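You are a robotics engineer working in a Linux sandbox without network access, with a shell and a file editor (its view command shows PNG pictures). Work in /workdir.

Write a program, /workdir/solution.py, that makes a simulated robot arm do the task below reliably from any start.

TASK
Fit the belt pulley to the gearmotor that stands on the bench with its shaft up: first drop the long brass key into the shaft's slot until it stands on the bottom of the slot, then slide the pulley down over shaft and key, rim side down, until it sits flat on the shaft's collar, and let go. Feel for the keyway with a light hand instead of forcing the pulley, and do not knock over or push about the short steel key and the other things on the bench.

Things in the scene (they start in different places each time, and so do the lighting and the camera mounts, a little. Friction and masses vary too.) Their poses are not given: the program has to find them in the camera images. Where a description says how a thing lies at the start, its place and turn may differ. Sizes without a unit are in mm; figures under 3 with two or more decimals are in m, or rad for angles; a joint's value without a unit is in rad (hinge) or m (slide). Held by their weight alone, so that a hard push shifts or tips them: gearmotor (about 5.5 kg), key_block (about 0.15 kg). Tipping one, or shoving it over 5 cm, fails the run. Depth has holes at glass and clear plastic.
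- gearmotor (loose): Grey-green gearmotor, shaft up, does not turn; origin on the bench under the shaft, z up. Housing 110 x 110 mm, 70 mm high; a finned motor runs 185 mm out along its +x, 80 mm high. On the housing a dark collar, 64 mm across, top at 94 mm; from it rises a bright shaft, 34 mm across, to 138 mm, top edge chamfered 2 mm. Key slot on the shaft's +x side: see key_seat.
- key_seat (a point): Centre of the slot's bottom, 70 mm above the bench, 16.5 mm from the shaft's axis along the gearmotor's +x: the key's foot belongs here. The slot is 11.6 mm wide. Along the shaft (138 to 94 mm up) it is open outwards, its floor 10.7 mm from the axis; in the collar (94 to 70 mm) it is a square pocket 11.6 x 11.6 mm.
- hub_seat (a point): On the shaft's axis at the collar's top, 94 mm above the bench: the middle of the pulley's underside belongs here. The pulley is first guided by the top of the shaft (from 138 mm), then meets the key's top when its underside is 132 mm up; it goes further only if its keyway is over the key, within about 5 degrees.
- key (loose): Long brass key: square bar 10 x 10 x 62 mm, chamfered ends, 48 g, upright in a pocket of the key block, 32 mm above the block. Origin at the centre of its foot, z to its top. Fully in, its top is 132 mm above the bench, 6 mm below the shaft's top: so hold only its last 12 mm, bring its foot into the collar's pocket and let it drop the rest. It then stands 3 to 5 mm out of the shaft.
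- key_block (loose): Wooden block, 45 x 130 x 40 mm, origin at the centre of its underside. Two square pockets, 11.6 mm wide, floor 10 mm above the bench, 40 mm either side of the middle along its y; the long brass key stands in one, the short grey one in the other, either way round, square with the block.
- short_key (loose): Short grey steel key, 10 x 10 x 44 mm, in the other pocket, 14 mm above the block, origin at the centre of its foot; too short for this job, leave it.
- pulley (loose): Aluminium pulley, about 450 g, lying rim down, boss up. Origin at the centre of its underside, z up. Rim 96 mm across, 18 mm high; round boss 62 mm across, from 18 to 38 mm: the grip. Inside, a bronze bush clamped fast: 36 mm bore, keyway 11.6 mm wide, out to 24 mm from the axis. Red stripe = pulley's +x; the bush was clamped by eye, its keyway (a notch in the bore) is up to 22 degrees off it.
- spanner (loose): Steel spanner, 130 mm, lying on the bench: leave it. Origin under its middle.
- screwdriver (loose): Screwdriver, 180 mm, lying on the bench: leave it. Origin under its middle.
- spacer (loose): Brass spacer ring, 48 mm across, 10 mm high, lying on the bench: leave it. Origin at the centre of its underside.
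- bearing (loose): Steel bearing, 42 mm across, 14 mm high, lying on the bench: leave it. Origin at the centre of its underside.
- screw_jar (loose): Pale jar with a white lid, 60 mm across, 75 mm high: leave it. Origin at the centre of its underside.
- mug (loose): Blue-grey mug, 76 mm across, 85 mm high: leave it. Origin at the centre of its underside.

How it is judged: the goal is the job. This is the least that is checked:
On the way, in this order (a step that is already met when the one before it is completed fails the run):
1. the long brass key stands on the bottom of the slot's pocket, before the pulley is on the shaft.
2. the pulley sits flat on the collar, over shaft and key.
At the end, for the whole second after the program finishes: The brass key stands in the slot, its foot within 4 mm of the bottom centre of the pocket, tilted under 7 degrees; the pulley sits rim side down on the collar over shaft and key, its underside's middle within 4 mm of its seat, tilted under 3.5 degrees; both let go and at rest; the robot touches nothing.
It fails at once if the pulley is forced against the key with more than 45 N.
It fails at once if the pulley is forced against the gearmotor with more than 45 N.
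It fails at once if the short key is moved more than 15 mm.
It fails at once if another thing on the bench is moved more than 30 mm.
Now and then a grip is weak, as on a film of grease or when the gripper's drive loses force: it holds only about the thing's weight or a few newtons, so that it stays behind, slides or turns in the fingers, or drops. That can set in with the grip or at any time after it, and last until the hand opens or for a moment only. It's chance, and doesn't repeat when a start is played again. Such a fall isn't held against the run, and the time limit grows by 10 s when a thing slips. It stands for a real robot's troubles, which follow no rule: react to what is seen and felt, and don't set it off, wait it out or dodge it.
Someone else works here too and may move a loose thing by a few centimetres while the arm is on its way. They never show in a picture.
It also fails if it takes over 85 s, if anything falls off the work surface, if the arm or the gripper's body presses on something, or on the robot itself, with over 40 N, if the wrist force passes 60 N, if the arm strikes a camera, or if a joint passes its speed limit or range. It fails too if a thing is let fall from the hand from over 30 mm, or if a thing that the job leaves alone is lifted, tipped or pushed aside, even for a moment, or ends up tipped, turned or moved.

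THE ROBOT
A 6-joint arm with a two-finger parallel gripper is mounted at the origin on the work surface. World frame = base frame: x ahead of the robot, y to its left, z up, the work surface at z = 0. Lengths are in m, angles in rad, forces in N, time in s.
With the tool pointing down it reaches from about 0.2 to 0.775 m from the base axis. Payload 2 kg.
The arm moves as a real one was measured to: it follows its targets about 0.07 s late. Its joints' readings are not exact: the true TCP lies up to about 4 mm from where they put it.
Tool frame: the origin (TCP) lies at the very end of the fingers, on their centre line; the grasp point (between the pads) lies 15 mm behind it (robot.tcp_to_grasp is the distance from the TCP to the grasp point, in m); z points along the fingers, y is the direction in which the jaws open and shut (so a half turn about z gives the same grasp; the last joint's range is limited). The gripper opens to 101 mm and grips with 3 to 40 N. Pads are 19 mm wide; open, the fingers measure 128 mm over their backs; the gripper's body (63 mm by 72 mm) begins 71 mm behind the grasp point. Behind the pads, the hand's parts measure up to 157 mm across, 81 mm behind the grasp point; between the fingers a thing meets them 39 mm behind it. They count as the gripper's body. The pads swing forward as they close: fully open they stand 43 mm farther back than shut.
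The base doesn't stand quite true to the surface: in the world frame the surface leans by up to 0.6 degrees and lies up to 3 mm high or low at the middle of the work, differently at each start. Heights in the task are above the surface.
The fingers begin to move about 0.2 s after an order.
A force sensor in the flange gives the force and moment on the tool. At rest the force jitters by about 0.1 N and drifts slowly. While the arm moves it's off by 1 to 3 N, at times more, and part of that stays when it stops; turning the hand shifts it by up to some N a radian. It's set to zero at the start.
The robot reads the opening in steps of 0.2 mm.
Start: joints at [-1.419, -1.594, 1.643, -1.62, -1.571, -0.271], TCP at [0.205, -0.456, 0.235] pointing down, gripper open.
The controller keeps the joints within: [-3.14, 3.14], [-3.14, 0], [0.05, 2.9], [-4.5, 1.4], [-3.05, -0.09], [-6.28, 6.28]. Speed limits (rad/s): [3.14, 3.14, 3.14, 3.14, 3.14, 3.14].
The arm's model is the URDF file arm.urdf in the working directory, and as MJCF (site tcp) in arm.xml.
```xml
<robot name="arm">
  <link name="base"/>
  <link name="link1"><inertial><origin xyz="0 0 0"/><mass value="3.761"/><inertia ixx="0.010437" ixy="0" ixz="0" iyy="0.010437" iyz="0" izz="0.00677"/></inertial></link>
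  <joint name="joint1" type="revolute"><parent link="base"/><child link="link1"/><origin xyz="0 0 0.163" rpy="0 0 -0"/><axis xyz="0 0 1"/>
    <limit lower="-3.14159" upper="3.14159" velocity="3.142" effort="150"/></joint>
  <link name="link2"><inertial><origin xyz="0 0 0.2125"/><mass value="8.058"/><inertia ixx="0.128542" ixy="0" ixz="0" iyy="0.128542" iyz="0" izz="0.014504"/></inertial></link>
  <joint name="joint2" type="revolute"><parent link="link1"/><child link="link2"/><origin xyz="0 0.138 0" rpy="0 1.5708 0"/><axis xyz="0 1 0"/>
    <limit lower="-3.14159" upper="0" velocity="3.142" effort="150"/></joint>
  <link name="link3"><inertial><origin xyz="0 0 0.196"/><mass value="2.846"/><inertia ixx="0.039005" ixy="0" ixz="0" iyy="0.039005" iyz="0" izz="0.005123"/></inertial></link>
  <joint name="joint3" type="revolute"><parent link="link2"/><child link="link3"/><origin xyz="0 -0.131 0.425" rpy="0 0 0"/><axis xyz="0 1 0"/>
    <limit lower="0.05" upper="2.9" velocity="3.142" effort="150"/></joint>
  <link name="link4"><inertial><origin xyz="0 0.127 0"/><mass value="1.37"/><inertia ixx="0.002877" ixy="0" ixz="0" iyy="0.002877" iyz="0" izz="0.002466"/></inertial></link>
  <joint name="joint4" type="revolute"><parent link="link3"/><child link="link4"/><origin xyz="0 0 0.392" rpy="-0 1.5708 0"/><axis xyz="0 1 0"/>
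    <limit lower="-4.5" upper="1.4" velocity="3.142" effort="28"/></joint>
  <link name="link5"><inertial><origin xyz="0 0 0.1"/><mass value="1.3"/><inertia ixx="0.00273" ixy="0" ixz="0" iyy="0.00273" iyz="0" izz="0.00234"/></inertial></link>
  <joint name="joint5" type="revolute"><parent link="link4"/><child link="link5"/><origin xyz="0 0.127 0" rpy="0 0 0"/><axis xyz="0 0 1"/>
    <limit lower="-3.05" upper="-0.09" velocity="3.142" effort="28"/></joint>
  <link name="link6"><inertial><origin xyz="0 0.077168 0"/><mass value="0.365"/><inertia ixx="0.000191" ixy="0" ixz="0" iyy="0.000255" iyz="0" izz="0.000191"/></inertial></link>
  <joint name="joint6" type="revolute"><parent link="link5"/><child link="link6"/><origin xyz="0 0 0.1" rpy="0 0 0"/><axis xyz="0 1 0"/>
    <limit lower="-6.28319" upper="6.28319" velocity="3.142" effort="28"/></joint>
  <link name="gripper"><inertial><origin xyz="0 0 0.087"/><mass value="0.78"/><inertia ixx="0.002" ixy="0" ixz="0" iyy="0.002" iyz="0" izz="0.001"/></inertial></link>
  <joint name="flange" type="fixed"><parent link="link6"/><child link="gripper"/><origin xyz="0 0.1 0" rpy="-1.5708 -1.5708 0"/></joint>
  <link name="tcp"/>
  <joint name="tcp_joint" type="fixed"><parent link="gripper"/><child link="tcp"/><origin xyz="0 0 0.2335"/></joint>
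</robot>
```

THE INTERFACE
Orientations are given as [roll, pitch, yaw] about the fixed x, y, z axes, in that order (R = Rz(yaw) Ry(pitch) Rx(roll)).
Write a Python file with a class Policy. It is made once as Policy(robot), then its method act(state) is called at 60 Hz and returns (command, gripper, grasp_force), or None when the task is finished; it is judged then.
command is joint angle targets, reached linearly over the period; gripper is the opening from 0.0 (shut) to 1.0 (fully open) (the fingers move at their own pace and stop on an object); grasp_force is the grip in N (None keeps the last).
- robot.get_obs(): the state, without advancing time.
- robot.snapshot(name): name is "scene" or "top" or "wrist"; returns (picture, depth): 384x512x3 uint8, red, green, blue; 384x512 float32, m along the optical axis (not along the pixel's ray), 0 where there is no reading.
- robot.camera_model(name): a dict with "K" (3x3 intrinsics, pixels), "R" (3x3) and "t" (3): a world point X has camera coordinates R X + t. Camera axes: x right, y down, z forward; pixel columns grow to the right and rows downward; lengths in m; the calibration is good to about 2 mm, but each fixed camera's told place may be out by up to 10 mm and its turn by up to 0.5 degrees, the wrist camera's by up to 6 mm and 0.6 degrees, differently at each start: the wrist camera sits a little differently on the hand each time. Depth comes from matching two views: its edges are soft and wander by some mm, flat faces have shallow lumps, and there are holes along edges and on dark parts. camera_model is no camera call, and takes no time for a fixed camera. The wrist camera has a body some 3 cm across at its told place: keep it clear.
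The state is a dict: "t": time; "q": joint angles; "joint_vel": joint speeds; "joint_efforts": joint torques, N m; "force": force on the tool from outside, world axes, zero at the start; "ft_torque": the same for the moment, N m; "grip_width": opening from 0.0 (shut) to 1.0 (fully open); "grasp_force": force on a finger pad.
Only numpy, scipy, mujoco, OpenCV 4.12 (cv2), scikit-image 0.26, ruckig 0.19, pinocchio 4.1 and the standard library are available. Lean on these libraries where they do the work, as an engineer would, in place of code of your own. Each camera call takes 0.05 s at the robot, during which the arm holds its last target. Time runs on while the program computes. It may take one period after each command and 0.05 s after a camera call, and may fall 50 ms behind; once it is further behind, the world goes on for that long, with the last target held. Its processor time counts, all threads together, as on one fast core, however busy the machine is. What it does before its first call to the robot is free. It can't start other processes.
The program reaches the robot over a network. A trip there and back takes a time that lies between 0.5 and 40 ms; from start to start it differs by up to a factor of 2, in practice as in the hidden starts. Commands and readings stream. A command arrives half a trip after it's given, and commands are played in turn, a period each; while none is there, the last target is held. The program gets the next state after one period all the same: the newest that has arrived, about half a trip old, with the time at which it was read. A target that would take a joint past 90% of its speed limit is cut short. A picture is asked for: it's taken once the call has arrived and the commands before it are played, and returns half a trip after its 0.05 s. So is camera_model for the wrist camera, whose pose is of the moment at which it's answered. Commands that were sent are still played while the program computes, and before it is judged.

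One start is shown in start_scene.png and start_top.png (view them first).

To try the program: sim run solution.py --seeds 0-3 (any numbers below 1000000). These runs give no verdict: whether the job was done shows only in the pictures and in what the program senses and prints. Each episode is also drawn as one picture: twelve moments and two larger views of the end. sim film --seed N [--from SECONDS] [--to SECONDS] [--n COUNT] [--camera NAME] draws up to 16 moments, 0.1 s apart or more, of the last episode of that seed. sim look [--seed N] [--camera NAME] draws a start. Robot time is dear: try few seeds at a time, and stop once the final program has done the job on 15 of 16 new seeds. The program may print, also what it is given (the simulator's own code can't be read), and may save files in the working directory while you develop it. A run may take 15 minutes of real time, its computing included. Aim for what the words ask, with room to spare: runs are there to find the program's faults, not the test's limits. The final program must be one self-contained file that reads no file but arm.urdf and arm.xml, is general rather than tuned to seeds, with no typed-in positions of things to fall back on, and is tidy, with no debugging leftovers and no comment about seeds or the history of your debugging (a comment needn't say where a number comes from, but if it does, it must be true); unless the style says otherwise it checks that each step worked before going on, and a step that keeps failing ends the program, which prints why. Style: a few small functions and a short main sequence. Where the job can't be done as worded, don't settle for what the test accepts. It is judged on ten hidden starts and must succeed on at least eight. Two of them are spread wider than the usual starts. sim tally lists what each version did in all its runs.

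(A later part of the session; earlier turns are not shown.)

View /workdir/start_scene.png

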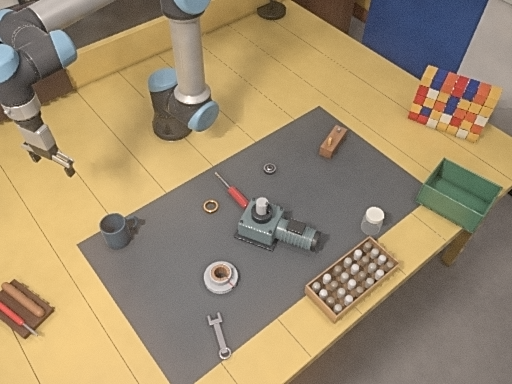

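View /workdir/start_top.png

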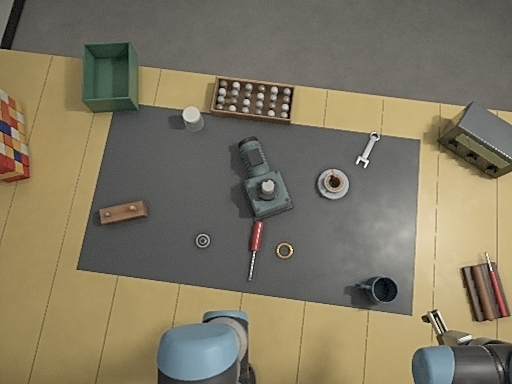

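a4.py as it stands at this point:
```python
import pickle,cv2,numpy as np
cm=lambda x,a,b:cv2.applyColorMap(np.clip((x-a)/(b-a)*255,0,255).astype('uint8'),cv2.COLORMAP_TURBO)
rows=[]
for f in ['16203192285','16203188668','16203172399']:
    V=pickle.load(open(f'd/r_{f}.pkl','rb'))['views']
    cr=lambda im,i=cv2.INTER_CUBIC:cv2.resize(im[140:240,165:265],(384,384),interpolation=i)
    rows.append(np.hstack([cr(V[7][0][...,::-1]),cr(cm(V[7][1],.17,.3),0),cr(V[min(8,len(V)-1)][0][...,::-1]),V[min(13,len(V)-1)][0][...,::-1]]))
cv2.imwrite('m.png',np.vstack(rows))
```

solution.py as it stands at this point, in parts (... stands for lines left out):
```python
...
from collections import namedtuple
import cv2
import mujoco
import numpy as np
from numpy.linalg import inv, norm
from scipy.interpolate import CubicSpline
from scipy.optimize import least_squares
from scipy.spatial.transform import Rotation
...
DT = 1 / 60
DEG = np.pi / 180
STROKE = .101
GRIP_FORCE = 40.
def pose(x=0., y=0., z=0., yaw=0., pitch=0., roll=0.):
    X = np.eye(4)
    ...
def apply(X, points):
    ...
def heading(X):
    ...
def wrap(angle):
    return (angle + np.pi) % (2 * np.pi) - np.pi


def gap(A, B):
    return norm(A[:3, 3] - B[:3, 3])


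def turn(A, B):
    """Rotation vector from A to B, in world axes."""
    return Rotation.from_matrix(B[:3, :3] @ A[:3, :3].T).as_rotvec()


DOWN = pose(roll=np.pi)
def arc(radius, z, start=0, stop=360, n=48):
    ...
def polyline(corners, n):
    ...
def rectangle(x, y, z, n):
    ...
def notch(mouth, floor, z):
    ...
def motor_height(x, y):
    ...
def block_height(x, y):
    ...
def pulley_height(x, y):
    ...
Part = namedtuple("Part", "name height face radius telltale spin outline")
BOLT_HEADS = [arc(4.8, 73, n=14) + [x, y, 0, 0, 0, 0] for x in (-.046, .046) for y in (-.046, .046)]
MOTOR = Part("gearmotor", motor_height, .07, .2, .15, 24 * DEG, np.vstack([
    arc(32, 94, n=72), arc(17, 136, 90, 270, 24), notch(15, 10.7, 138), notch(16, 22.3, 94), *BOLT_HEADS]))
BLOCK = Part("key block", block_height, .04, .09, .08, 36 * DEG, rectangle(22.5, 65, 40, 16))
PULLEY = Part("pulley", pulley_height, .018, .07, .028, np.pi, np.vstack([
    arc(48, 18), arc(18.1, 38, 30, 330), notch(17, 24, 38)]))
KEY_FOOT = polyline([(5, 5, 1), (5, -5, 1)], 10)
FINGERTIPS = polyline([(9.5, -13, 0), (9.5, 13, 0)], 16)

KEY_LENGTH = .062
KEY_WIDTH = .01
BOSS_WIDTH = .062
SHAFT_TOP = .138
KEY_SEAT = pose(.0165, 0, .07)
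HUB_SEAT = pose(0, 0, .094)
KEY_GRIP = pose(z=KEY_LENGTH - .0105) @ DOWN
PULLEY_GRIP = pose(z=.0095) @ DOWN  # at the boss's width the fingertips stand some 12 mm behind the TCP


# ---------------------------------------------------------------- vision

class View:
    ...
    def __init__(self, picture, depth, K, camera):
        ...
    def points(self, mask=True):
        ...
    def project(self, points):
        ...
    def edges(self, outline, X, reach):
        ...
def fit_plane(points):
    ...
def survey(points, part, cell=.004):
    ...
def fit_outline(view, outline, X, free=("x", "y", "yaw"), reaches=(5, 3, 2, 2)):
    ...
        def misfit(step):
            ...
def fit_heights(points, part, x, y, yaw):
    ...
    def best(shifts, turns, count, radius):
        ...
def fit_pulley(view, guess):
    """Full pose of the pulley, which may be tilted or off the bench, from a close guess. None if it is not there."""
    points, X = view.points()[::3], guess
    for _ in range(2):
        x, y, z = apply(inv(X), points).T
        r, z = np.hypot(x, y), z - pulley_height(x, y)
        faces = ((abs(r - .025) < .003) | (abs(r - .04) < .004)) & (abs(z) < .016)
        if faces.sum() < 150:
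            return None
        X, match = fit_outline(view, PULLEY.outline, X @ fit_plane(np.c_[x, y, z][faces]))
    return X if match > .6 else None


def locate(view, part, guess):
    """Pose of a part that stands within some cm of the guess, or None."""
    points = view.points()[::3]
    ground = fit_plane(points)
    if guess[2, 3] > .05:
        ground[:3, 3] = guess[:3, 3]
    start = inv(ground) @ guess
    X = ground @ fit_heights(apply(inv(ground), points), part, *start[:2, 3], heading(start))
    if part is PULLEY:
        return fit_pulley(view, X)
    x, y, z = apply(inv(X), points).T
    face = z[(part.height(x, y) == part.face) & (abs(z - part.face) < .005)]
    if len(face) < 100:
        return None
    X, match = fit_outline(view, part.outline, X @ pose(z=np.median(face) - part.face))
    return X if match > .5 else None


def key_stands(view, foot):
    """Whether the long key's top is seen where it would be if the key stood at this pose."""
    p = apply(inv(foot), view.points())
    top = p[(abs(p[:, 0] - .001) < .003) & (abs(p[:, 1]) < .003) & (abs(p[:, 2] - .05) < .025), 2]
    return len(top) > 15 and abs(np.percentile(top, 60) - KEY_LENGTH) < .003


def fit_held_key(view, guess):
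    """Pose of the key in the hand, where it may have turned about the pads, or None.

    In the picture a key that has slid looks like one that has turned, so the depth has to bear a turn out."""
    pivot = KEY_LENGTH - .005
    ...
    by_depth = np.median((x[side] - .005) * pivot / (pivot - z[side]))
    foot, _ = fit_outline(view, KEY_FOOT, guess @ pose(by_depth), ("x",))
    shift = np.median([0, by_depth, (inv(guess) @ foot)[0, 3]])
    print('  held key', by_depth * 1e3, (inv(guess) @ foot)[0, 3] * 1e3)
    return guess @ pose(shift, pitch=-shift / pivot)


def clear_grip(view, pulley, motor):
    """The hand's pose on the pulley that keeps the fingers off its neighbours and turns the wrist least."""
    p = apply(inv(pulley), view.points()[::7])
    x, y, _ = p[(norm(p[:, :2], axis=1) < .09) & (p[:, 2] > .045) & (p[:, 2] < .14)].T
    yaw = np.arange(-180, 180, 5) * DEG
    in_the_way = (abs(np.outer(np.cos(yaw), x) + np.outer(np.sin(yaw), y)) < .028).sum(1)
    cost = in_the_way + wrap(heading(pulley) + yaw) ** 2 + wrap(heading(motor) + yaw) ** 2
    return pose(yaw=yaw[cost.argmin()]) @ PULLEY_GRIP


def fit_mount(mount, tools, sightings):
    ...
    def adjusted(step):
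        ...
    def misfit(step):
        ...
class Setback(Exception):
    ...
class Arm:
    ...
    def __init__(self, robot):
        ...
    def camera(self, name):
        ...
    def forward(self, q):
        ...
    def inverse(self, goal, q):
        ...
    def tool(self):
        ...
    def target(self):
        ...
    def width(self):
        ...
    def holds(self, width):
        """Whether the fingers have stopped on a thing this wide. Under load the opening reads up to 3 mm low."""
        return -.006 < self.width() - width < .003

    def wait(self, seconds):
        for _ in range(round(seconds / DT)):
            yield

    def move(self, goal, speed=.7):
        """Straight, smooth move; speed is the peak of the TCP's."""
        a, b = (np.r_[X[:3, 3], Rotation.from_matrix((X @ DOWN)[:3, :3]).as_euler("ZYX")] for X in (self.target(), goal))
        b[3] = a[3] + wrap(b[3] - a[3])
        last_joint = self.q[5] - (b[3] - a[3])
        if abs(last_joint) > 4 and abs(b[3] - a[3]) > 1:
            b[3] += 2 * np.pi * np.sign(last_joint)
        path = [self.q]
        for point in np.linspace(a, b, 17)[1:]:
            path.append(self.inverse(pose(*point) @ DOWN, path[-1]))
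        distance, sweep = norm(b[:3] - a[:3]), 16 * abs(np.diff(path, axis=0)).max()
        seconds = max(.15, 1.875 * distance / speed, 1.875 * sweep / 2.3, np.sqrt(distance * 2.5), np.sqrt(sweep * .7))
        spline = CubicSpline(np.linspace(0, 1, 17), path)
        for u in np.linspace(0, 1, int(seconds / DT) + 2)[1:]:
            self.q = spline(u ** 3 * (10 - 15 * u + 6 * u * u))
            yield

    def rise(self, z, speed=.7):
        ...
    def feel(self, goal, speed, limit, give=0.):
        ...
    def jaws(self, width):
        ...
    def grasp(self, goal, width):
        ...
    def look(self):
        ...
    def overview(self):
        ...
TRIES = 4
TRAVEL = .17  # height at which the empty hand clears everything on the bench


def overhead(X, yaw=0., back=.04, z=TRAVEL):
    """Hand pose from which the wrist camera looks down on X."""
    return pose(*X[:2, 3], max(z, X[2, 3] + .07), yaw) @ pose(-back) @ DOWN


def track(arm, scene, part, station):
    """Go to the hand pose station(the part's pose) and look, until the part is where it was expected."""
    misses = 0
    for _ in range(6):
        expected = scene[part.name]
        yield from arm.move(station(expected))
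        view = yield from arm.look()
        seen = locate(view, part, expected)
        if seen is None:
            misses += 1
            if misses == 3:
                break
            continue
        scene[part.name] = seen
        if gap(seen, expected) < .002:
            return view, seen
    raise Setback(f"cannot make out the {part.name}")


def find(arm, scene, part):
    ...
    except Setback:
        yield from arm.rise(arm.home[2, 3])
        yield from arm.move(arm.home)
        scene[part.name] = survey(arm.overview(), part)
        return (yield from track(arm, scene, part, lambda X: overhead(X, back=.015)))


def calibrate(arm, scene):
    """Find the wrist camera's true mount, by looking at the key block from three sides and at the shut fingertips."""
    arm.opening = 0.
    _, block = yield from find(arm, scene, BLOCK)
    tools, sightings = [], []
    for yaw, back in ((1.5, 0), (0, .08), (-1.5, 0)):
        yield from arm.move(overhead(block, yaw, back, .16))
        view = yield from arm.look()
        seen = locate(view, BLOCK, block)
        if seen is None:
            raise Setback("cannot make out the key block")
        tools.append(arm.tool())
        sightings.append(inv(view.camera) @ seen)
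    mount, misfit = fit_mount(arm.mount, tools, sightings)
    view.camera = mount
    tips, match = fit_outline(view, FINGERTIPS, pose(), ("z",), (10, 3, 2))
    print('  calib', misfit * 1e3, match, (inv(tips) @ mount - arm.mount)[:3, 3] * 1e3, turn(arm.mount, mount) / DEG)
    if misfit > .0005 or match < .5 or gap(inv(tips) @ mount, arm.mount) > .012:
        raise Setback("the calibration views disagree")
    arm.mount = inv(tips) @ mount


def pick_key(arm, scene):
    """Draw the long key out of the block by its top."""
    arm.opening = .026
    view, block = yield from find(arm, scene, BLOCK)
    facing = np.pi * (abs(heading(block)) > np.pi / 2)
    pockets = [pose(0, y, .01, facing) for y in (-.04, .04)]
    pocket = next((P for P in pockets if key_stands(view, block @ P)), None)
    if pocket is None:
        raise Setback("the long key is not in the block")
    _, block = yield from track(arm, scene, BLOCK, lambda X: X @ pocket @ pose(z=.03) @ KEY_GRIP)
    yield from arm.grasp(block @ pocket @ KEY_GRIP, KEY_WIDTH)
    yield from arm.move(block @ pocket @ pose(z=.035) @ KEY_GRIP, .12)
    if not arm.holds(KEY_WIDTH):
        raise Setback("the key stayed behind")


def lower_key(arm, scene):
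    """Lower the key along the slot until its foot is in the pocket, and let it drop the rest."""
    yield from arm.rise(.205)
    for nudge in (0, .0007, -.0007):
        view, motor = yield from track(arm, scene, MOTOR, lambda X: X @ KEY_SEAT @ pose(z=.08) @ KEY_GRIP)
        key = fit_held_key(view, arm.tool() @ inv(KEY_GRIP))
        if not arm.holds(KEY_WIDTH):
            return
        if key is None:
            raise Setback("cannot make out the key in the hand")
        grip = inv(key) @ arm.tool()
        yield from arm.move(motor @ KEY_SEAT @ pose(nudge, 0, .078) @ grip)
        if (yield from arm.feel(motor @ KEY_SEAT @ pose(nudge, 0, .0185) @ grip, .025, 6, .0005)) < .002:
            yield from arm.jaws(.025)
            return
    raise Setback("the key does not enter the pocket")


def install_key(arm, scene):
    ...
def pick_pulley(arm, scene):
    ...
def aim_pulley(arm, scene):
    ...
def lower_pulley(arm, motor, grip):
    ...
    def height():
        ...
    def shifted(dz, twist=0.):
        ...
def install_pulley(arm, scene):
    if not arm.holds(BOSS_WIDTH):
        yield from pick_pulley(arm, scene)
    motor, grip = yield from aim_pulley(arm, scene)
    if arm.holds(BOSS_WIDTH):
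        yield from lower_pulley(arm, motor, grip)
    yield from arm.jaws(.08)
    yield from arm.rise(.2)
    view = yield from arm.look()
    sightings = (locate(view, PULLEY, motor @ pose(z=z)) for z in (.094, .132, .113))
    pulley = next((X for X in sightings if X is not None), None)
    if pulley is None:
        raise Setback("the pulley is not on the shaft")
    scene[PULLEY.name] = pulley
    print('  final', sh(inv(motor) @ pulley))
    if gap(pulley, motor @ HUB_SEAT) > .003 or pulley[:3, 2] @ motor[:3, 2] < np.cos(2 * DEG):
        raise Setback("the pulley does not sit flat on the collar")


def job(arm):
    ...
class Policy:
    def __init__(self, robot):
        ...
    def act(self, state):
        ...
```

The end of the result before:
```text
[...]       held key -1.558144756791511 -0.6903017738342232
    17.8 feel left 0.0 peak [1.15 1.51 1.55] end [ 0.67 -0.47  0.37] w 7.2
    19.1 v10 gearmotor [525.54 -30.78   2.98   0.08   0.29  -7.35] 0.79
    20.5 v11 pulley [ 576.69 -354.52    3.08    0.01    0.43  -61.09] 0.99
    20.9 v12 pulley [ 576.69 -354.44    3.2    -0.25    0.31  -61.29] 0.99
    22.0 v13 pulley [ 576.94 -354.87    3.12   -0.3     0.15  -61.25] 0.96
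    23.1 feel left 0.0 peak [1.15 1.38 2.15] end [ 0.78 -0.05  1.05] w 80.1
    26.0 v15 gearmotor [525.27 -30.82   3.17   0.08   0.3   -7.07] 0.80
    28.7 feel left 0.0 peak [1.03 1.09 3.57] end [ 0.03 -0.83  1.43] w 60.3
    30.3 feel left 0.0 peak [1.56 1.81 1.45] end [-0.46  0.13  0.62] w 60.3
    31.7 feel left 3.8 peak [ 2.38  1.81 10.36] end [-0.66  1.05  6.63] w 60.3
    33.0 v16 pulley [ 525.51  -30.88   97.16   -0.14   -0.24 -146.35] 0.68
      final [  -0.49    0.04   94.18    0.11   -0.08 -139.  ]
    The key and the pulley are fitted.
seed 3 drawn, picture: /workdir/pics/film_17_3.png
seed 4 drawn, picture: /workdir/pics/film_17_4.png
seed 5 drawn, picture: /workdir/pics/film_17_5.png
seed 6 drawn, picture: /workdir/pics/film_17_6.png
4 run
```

```bash
cd /workdir; cat > a5.py <<'E'
from solution import *
import pickle
def ld(f,i):
    v=pickle.load(open(f'd/r_{f}.pkl','rb'))['views'][i];V=View(*v[:4]);V.picture=v[0].astype('f4');V.tool=v[4];return V
def ov(v,E,X,S=2.6,n=560):
    c=v.project(apply(X,E[:,:3]))[0];m=c.mean(0)
    im=cv2.warpAffine(v.picture[...,::-1].astype('u1'),np.array([[S,0,n/2-S*m[0]],[0,S,n/2-S*m[1]]]),(n,n),flags=cv2.INTER_CUBIC)
    for a in (c-m)*S+n/2:cv2.circle(im,tuple(np.rint(a).astype(int)),1,(0,255,0),-1)
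    return im
if __name__=='__main__':
  R=[]
  for f,g,ii in(('16531221237',pose(.525,.356,0,162*DEG),(1,2,4)),('16531280459',pose(.523,.281,0,-176*DEG),(2,6,7))):
    R.append(np.hstack([ov(v,BLOCK.outline,locate(v,BLOCK,g)) for v in [ld(f,i) for i in ii]]))
  cv2.imwrite('m.png',np.vstack(R))
E
python a5.py
```

View /workdir/m.png

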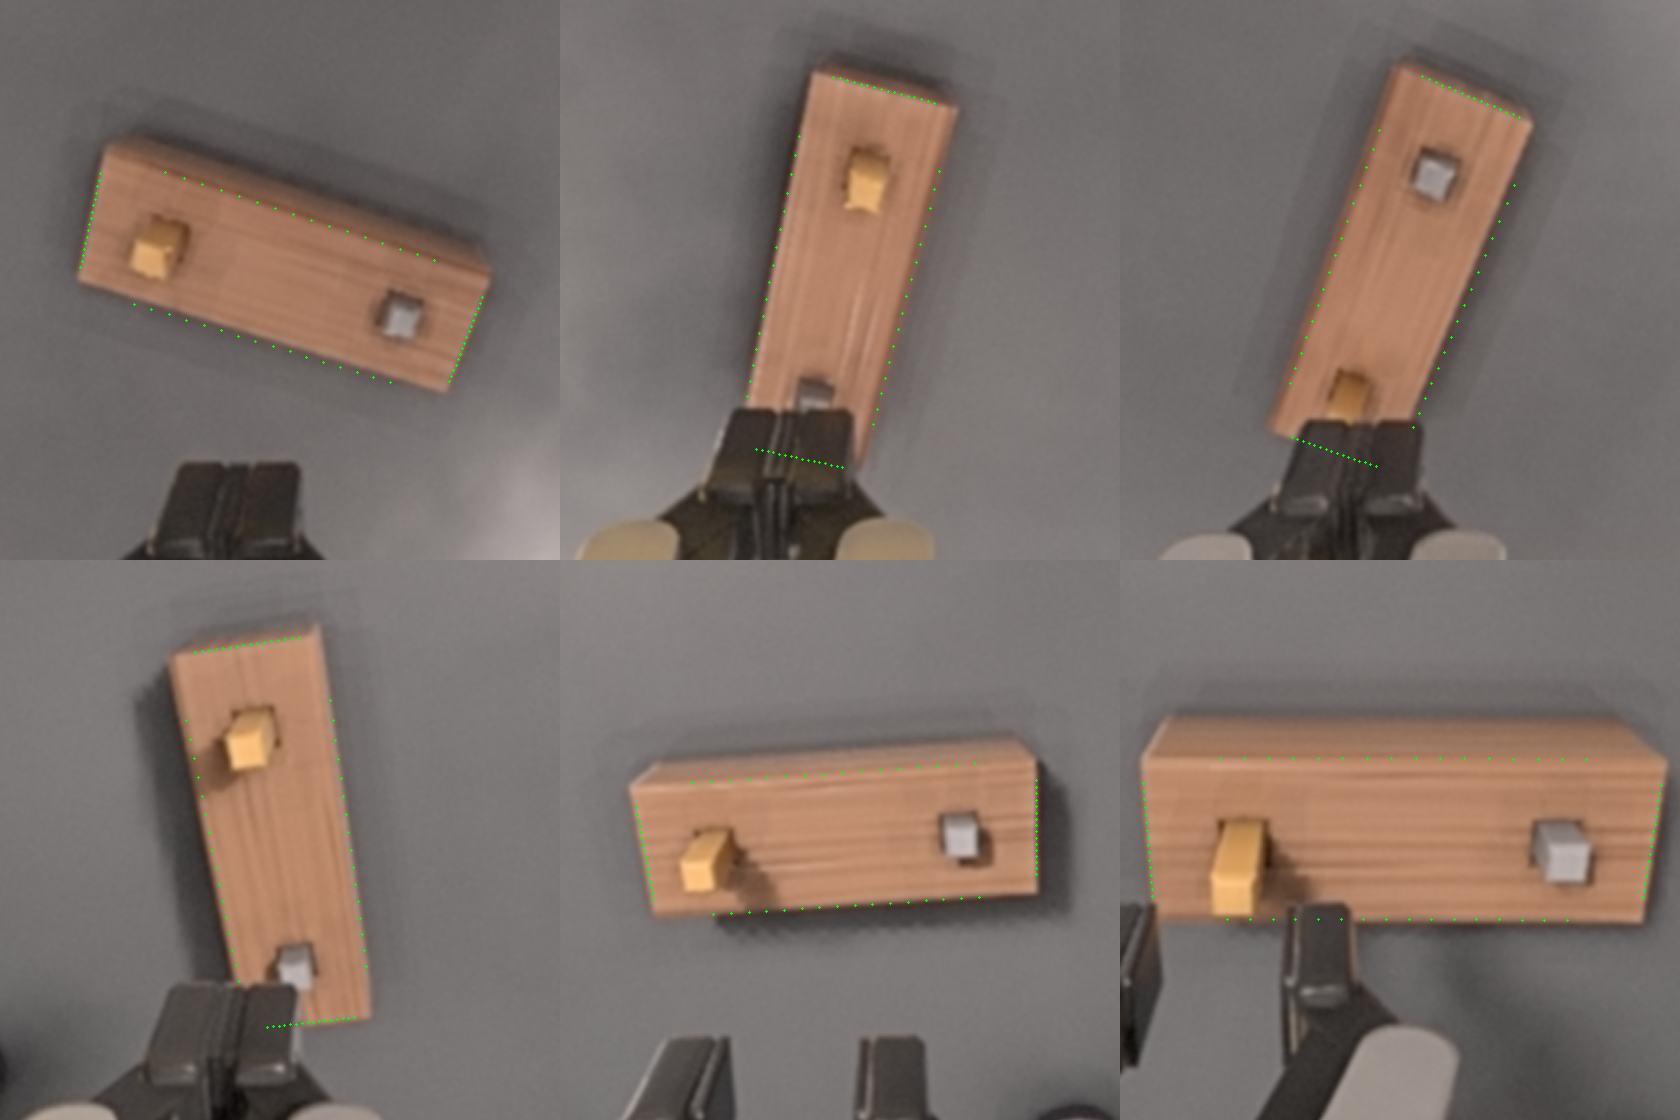

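```bash
cd /workdir; python - <<'E'
s=open('solution.py').read()
def cut(a,b,new):
    global s
    i=s.index(a);j=s.index(b,i) if b else len(s);s=s[:i]+new+s[j:]
def rep(a,b):
    global s
    assert a in s,a;s=s.replace(a,b)
rep('''    X, match = fit_outline(view, part.outline, X @ pose(z=np.median(face) - part.face))
''','''    outline = part.outline.copy()
    if part is BLOCK:
        # The grain hides edges between two wooden faces, so a side that is in view counts by its lower edge.
        to_camera = (inv(X) @ view.camera)[:3, 3] - outline[:, :3]
        outline[np.cross(to_camera, outline[:, 3:])[:, 2] > 0, 2] = .001
    X, match = fit_outline(view, outline, X @ pose(z=np.median(face) - part.face))
''')
rep('''    return X if match > .6 else None
''','''    if lean(X, guess) < DEG:  # less than its small faces can tell
        step = inv(guess) @ X
        X, match = fit_outline(view, PULLEY.outline, guess @ pose(*step[:3, 3], heading(step)), reaches=(2,))
    return X if match > .55 else None
''')
rep('''def turn(A, B):''','''def lean(A, B):
    return norm(A[:3, 2] - B[:3, 2])


def turn(A, B):''')
rep("pulley[:3, 2] @ motor[:3, 2] < np.cos(2 * DEG)","lean(pulley, motor) > 2 * DEG")
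rep('''    sightings = (locate(view, PULLEY, motor @ pose(z=z)) for z in (.094, .132, .113))
    pulley = next((X for X in sightings if X is not None), None)
''','''    pulley = fit_pulley(view, motor @ HUB_SEAT)
    for z in (.132, .113):
        if pulley is None:
            pulley = locate(view, PULLEY, motor @ pose(z=z))
''')
cut("def calibrate(","        tools.append",'''def calibrate(arm, scene):
    """Find the wrist camera's true mount, by looking at the pulley from three sides and at the shut fingertips."""
    arm.opening = 0.
    _, pulley = yield from find(arm, scene, PULLEY)
    tools, sightings = [], []
    for yaw, back in ((-1.5, 0), (0, .08), (1.5, 0)):
        yield from arm.move(overhead(pulley, yaw, back, .16))
        view = yield from arm.look()
        seen = locate(view, PULLEY, pulley)
        if seen is None:
            raise Setback("cannot make out the pulley")
''')
rep("KEY_GRIP = ","LYING_KEY = pose(KEY_LENGTH / 2, 0, -KEY_WIDTH / 2, pitch=-90 * DEG)  # seen from the middle of its upper side\nSLANT_GRIP = pose(.0045, 0, .044, pitch=45 * DEG) @ DOWN  # clears the bench with the key lying or standing\nKEY_GRIP = ")
rep('''def clear_grip(''','''def lying_key(view):
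    """Pose of the middle of the upper side of a brass bar of the key's size, x along it, or None."""
    brass = cv2.inRange(cv2.cvtColor(view.picture.astype("u1"), cv2.COLOR_RGB2HSV), (14, 70, 60), (30, 255, 255))
    points = view.points()
    raised = np.ones_like(brass)
    raised[view.depth > 0] = apply(inv(fit_plane(points)), points)[:, 2] > .003
    _, labels, stats, _ = cv2.connectedComponentsWithStats(cv2.medianBlur(brass * raised, 3))
    for label in np.nonzero(stats[:, cv2.CC_STAT_AREA] > 120)[0][1:]:
        p = view.points(labels == label)
        if len(p) < 100:
            continue
        z, eye = np.percentile(p[:, 2], 75), view.camera[:3, 3]
        flat = (eye + (p - eye) * (z - eye[2]) / (p[:, 2:] - eye[2]))[:, :2]
        spread, axes = np.linalg.eigh(np.cov(flat.T))
        width, length = np.sqrt(12 * spread)
        if abs(length - KEY_LENGTH) < .01 and width < .019:
            return pose(*flat.mean(0), z, np.arctan2(axes[1, 1], axes[0, 1]))
    return None


def hand_is_clear(hand, points):
    """Whether no points lie in the nearly shut fingers, the gripper's body or the wrist camera."""
    p = apply(inv(hand), points)
    x, y, back = abs(p[:, 0]), abs(p[:, 1]), -p[:, 2]
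    body = (back > -.003) & (x < np.minimum(.013 + .3 * back, .06)) & (y < np.minimum(.028 + .4 * back, .06))
    return np.sum(body | (norm(p - [.094, .021, -.172], axis=1) < .05)) < 3


def clear_grip(''')
cut('    def move(self','        a, b =','''    def path(self, goal):
        """Joint angles at even steps along the straight line to the goal."""
''')
rep('''        distance, sweep = norm(b[:3] - a[:3]), 16 * abs(np.diff(path, axis=0)).max()
''','''        return path

    def reaches(self, goal):
        try:
            return self.path(goal)[-1][2] > .4
        except Setback:
            return False

    def move(self, goal, speed=.7):
        """Straight, smooth move; speed is the peak of the TCP's."""
        path = self.path(goal)
        distance, sweep = gap(self.target(), goal), (len(path) - 1) * abs(np.diff(path, axis=0)).max()
''')
rep("np.linspace(0, 1, 17), path","np.linspace(0, 1, len(path)), path")
cut("def pick_key(","def lower_key",'''def pick_fallen_key(arm, scene):
    """Search the way from the block to the gearmotor and take the key at a slant. Returns the points seen."""
    block, motor = scene[BLOCK.name], scene[MOTOR.name]
    for place in ((block + motor) / 2, block, motor):
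        yield from arm.move(overhead(place, back=0, z=.27))
        wide = yield from arm.look()
        bar = lying_key(wide)
        if bar is not None:
            yield from arm.move(overhead(bar, back=.07))
            bar = lying_key((yield from arm.look()))
        if bar is not None:
            break
    else:
        raise Setback("cannot find the long key")
    points = wide.points()[::3]
    higher = points[points[:, 2] > bar[2, 3] + .004]
    hands = [bar @ pose(yaw=yaw) @ LYING_KEY @ SLANT_GRIP for yaw in (0, np.pi)]
    hands = [X for X in hands if hand_is_clear(X, higher) and arm.reaches(aloft(X))]
    if not hands:
        raise Setback("the hand cannot get at the fallen key")
    hand = min(hands, key=lambda X: abs(heading(X)))
    yield from arm.move(aloft(hand))
    yield from arm.move(pose(z=.015) @ hand, .25)
    yield from arm.feel(pose(z=-.006) @ hand, .008, 6)
    yield from arm.grasp(pose(z=.0025) @ arm.target(), KEY_WIDTH)
    yield from arm.move(aloft(hand))
    return points


def stand_key_up(arm, points):
    """Stand the key, held at a slant, on the nearest clear spot among the points. Returns its pose."""
    bench = fit_plane(points)
    height = apply(inv(bench), points)[:, 2]
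    things, spots = points[height > .005][::3], points[abs(height) < .002][::101]
    spots = spots[np.argsort(norm(spots - arm.target()[:3, 3], axis=1))]
    feet = (pose(*spot, yaw) for spot in spots if norm(things[:, :2] - spot[:2], axis=1).min() > .06
            for yaw in np.array([90, -90, 135, -135]) * DEG)
    foot = next((X for X in feet if hand_is_clear(X @ SLANT_GRIP, things) and arm.reaches(aloft(X @ SLANT_GRIP))), None)
    if foot is None:
        raise Setback("there is no room to stand the key up")
    yield from arm.move(aloft(foot @ SLANT_GRIP))
    yield from arm.move(foot @ pose(z=.008) @ SLANT_GRIP, .25)
    yield from arm.feel(foot @ pose(z=-.008) @ SLANT_GRIP, .006, 5)
    yield from arm.jaws(.026)
    yield from arm.move(aloft(arm.target()), .3)
    yield from arm.move(overhead(foot, back=.07))
    p = (yield from arm.look()).points() - foot[:3, 3]
    top = p[(norm(p[:, :2], axis=1) < .02) & (abs(p[:, 2] - KEY_LENGTH) < .006)]
    if len(top) < 30:
        raise Setback("the key did not stay standing")
    return pose(*foot[:3, 3] + [*top[:, :2].mean(0), -.001])


def pick_key(arm, scene):
    """Take the long key by its top: out of the block or, if it has fallen, off the bench."""
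    arm.opening = .026
    view, block = yield from find(arm, scene, BLOCK)
    facing = np.pi * (abs(heading(block)) > np.pi / 2)
    pockets = [pose(0, y, .01, facing) for y in (-.04, .04)]
    pocket = next((P for P in pockets if key_stands(view, block @ P)), None)
    if pocket is None:
        key = yield from stand_key_up(arm, (yield from pick_fallen_key(arm, scene)))
        yield from arm.move(overhead(key, back=0))
    else:
        _, block = yield from track(arm, scene, BLOCK, lambda X: X @ pocket @ pose(z=.03) @ KEY_GRIP)
        key = block @ pocket
    yield from arm.grasp(key @ KEY_GRIP, KEY_WIDTH)
    yield from arm.move(key @ pose(z=.035) @ KEY_GRIP, .12)
    if not arm.holds(KEY_WIDTH):
        raise Setback("the key stayed behind")


''')
rep('''def track(''','''def aloft(hand):
    return pose(z=.21 - hand[2, 3]) @ hand


def track(''')
rep('''def key_stands(view, foot):
    """Whether the long key's top is seen where it would be if the key stood at this pose."""
    p = apply(inv(foot), view.points())
    top = p[(abs(p[:, 0] - .001) < .003) & (abs(p[:, 1]) < .003) & (abs(p[:, 2] - .05) < .025), 2]
    return len(top) > 15 and abs(np.percentile(top, 60) - KEY_LENGTH) < .003
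''','''def key_stands(view, foot):
    """Whether the long key's top is seen where it would be if the key stood at this pose."""
    x, y, z = apply(inv(foot), view.points()).T
    top = z[(abs(x) < .005) & (abs(y) < .004) & (abs(z - KEY_LENGTH) < .02)] - KEY_LENGTH
    print('  key top', np.sum(abs(top) < .002), len(top))
    return np.sum(abs(top) < .002) > max(15, len(top) / 3)
''')
open('solution.py','w').write(s)
E
cat > a6.py <<'E'
from a5 import *
np.set_printoptions(precision=2,suppress=True,linewidth=150)
def sh(X):return None if X is None else np.r_[X[:3,3]*1e3,Rotation.from_matrix(X[:3,:3]).as_euler('xyz',degrees=True)]
for f,g,ii in(('16531221237',pose(.525,.356,0,162*DEG),range(13)),('16531280459',pose(.523,.281,0,-176*DEG),range(8))):
    for i in ii: print(i,sh(locate(ld(f,i),BLOCK,g)))
for f,g,ii in(('16531221237',pose(.535,-.044,0,-.1),(14,15)),('16531280459',pose(.523,-.09,0,-.5),(9,10)),('16203192285',pose(.625,-.065,0,-.9),(6,7)),('16203188668',pose(.568,.148,0,.9),(9,))):
    for i in ii: v=ld(f,i);print(i,key_stands(v,locate(v,MOTOR,g)@KEY_SEAT),lying_key(v))
E
python a6.py
cat > inj_key.py <<'E'

_P2=Policy
class Policy(_P2):
    t0=None
    def act(s,st):
        r=_P2.act(s,st)
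        if r is None:return r
        if s.t0 is None and s.arm.holds(WID) and st['grasp_force']>20 and s.arm.tool()[2,3]>ZZ: s.t0=st['t']+DELAY;print('inject',s.t0)
        if s.t0 and s.t0<st['t']<s.t0+.3: return r[0],(WID+.008)/STROKE,r[2]
        return r
E
(cat solution.py hooks.py inj_key.py; echo "WID,ZZ,DELAY=.01,.2,.15") > dev.py; sim run dev.py --seeds 7-9
```

```text
0 [527.47 355.67  -1.87  -0.01  -0.39 162.14]
1 [527.38 355.55  -1.9   -0.    -0.38 162.02]
2 None
3 [527.83 354.86  -2.3   -0.03  -0.36 162.04]
4 [529.18 355.19  -1.67  -0.02  -0.09 163.78]
5 [527.41 355.64  -1.86  -0.01  -0.38 162.04]
6 None
7 [527.85 354.83  -2.25  -0.03  -0.36 162.11]
8 None
9 [527.99 354.     3.3    0.16  -0.23 162.72]
10 [527.91 353.78   3.25   0.16  -0.25 162.62]
11 [527.83 353.91   3.23   0.16  -0.24 162.57]
12 [527.89 353.94   3.66   0.18  -0.28 162.93]
0 [ 523.11  281.63   -0.15   -0.48    0.58 -176.32]
1 [ 523.12  281.59   -0.15   -0.48    0.59 -176.15]
2 [ 521.85  278.49   -0.03   -0.1     0.35 -176.07]
3 [ 523.64  280.59   -0.56   -0.47    0.63 -176.11]
4 [ 525.65  281.44   -0.05   -0.24    0.96 -175.98]
5 [ 523.56  280.34   -2.04   -0.18    0.65 -175.91]
6 [ 523.54  280.07   -2.01   -0.19    0.65 -175.8 ]
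7 [ 523.21  280.65   -1.38   -0.18    0.57 -175.95]
  key top 7 48
14 False [[-0.8   0.6   0.    0.29]
 [-0.6  -0.8  -0.   -0.33]
 [-0.    0.    1.    0.06]
 [ 0.    0.    0.    1.  ]]
  key top 211 266
15 True None
  key top 9 71
9 False None
  key top 200 271
10 True None
  key top 0 28
6 False None
  key top 12 51
7 False None
  key top 209 294
9 True None
seed 7: ran (25.62 s, 0.45 s of it while the program computed)
  peaks (forces smoothed over 0.04 s; joint_speed as a share of its limit): {'wrist_N': 4.45, 'joint_speed': 0.72}
  printed:
    d/r_16841993847.pkl
    2.0 v0 pulley [ 639.24 -309.98    2.16   -0.48   -0.14  154.86] 0.97
    2.4 v1 pulley [ 639.2  -310.07    2.22   -0.47   -0.13  154.75] 0.96
    3.9 v2 pulley [ 643.64 -310.67    2.36   -0.78   -0.06  155.12] 1.00
    5.5 v3 pulley [ 639.25 -310.52    1.49   -0.49   -0.13  155.29] 0.95
    7.0 v4 pulley [ 638.21 -314.38    2.48   -0.29    0.2   154.62] 0.95
      calib 0.09896591922716153 0.8125 [0.49 2.11 0.69] [ 0.    0.26 -0.38]
    9.7 v5 key block [461.81 269.36   3.78   0.54  -0.31  -5.36] 1.00
    10.1 v6 key block [461.82 269.27   3.92   0.54  -0.32  -5.24] 1.00
      key top 0 65
      key top 77 163
    10.9 v7 key block [462.12 269.22   4.13   0.54  -0.24  -5.6 ] 0.98
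    11.9 feel left 0.0 peak [1.38 1.56 2.35] end [ 0.51 -0.69  0.97] w 25.9
    inject 13.7083
    14.6 v8 gearmotor [564.97  67.29   3.14   0.54  -0.25  -7.28] 0.78
    15.0 v9 gearmotor [564.75  67.56   3.1    0.54  -0.25  -7.26] 0.79
    15.7 v10 gearmotor [565.11  67.27   2.91   0.53  -0.25  -7.21] 0.88
      key top 0 0
    15.7 s, install_key: the key does not stand on the bottom of the slot
    16.9 v11 key block [461.81 269.38   3.83   0.54  -0.31  -5.23] 1.00
      key top 0 56
      key top 0 0
    18.6 s, install_key: the hand cannot get at the fallen key
    19.7 v14 key block [461.74 269.34   3.85   0.55  -0.31  -5.29] 1.00
      key top 0 58
      key top 0 0
    21.4 s, install_key: the hand cannot get at the fallen key
    22.5 v17 key block [461.87 269.33   3.91   0.55  -0.31  -5.25] 1.00
      key top 0 53
      key top 0 0
    24.2 s, install_key: the hand cannot get at the fallen key
    Giving up: install_key failed 4 times.
seed 8: ran (26.69 s, 0.47 s of it while the program computed)
  peaks (forces smoothed over 0.04 s; joint_speed as a share of its limit): {'wrist_N': 4.09, 'joint_speed': 0.72}; upsets: ['gearmotor was moved 16 mm at 8.1 s']
  printed:
    d/r_16841447098.pkl
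    1.7 v0 pulley [ 570.63 -382.62    3.24    0.15    0.29   87.11] 1.00
    2.2 v1 pulley [ 570.53 -382.64    3.43    0.13    0.3    86.82] 1.00
    3.7 v2 pulley [ 574.12 -382.49    3.33    0.4     0.08   87.02] 0.95
    5.3 v3 pulley [ 570.3  -383.8     2.99    0.13    0.31   86.88] 0.96
    6.8 v4 pulley [ 570.13 -386.03    3.46   -0.2     0.04   87.09] 0.99
      calib 0.0811481381663981 0.9375 [2.18 2.   1.37] [ 0.29  0.01 -1.  ]
    9.5 v5 key block [561.26 327.14   1.12   0.08  -0.15 166.51] 1.00
    9.9 v6 key block [561.24 327.16   1.11   0.06  -0.16 166.49] 1.00
      key top 0 83
      key top 93 147
    10.7 v7 key block [561.47 327.14   1.     0.03  -0.22 166.32] 0.95
    11.7 feel left 0.0 peak [1.08 1.69 1.66] end [ 0.17 -0.65  1.41] w 25.9
    inject 13.5
    14.5 v8 gearmotor [518.88 -26.09   1.02  -0.04   0.13  -4.68] 0.83
    15.0 v9 gearmotor [518.68 -26.06   1.03  -0.03   0.13  -4.72] 0.81
    15.7 v10 gearmotor [518.93 -26.06   0.68  -0.04   0.09  -4.79] 0.80
      key top 0 0
    15.7 s, install_key: the key does not stand on the bottom of the slot
    17.1 v11 key block [561.16 327.22   1.02   0.07  -0.15 166.4 ] 0.98
      key top 0 70
      key top 0 0
    19.0 s, install_key: the hand cannot get at the fallen key
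    20.3 v14 key block [561.25 327.25   1.03   0.07  -0.15 166.51] 1.00
      key top 0 80
      key top 0 0
    22.1 s, install_key: the hand cannot get at the fallen key
    23.4 v17 key block [561.27 327.29   0.98   0.06  -0.15 166.49] 1.00
      key top 0 81
      key top 0 0
    25.3 s, install_key: the hand cannot get at the fallen key
    Giving up: install_key failed 4 times.
seed 9: ran (60.91 s, 0.52 s of it while the program computed)
  peaks (forces smoothed over 0.04 s; joint_speed as a share of its limit): {'wrist_N': 15.01, 'joint_speed': 0.72}; upsets: ['gearmotor was moved 22 mm at 7.7 s']
  printed:
    d/r_16841748748.pkl
    1.7 v0 pulley [ 487.93 -270.3     0.6     0.3     0.05 -155.86] 0.96
    2.1 v1 pulley [ 488.03 -270.43    0.64    0.3     0.06 -155.96] 0.97
    3.7 v2 pulley [ 485.83 -269.6     0.79    0.47   -0.52 -156.  ] 0.98
    5.3 v3 pulley [ 488.51 -271.25    0.89    0.33    0.07 -155.79] 1.00
    6.7 v4 pulley [ 488.72 -268.38    0.66   -0.3    -0.09 -155.84] 0.97
      calib 0.3487877532721839 0.9375 [ 2.04 -2.24  1.09] [ 0.05 -0.45 -0.65]
    9.4 v5 key block [ 594.67  356.1    -1.98    0.01   -0.39 -149.76] 0.93
    9.9 v6 key block [ 594.74  356.07   -1.86    0.01   -0.4  -149.6 ] 0.95
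      key top 0 63
      key top 73 165
    10.8 v7 key block [ 594.57  356.17   -1.29   -0.05   -0.41 -149.  ] 0.78
    11.9 feel left 0.0 peak [0.92 1.02 1.71] end [ 0.04 -0.93  0.71] w 25.9
    inject 13.6583
    14.9 v8 gearmotor [ 422.92 -108.47   -0.4    -0.12    0.35   20.24] 0.82
    15.5 v9 gearmotor [ 423.16 -108.35   -0.44   -0.11    0.34   20.18] 0.85
    16.2 v10 gearmotor [ 423.76 -108.18   -0.46   -0.13    0.28   20.  ] 0.77
      key top 6 31
    16.2 s, install_key: the key does not stand on the bottom of the slot
    18.0 v11 key block [ 594.73  356.17   -2.03   -0.     -0.4  -149.66] 0.96
      key top 0 57
      key top 0 0
    26.1 feel left 3.3 peak [ 8.06  4.58 14.25] end [-4.71 -2.28  7.95] w 26.1
    27.1 feel left 0.0 peak [1.3  1.42 1.4 ] end [-0.28  0.01  0.34] w 25.9
    32.3 feel left 10.5 peak [1.52 0.79 6.32] end [-1.41  0.65  4.92] w 7.2
    37.1 feel left 0.0 peak [1.1  0.98 1.97] end [-0.41  0.37  1.97] w 25.9
    39.8 v15 gearmotor [ 423.12 -108.39   -0.43   -0.12    0.34   20.24] 0.82
      held key -2.0966954912008178 -1.868981988452867
    42.6 feel left 0.0 peak [1.86 1.17 1.33] end [ 0.24 -0.05  0.51] w 7.5
    43.9 v16 gearmotor [ 423.72 -108.28   -0.49   -0.13    0.28   19.95] 0.80
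      key top 220 249
    45.0 v17 pulley [ 487.07 -268.92    0.19    0.04   -0.37 -155.03] 0.98
    47.1 v18 pulley [ 487.26 -269.26    1.26   -0.     -0.35 -155.49] 0.92
    48.2 feel left 0.0 peak [1.29 1.5  2.36] end [-0.53 -0.11  1.35] w 80.1
    52.6 v20 gearmotor [ 424.04 -108.6    -0.33   -0.13    0.29   19.98] 0.61
    55.3 feel left 0.0 peak [1.2  0.89 2.94] end [ 1.02 -0.43  2.01] w 60.3
    56.9 feel left 0.0 peak [1.34 1.11 0.89] end [-0.06 -0.43 -0.46] w 60.3
    58.2 feel left 4.9 peak [ 2.53  1.6  12.25] end [-2.38  1.54 12.25] w 60.3
      final [-0.18 -0.22 94.39  0.    0.    1.43]
    The key and the pulley are fitted.
seed 7 drawn, picture: /workdir/pics/film_20_7.png
seed 8 drawn, picture: /workdir/pics/film_20_8.png
seed 9 drawn, picture: /workdir/pics/film_20_9.png
3 run
```

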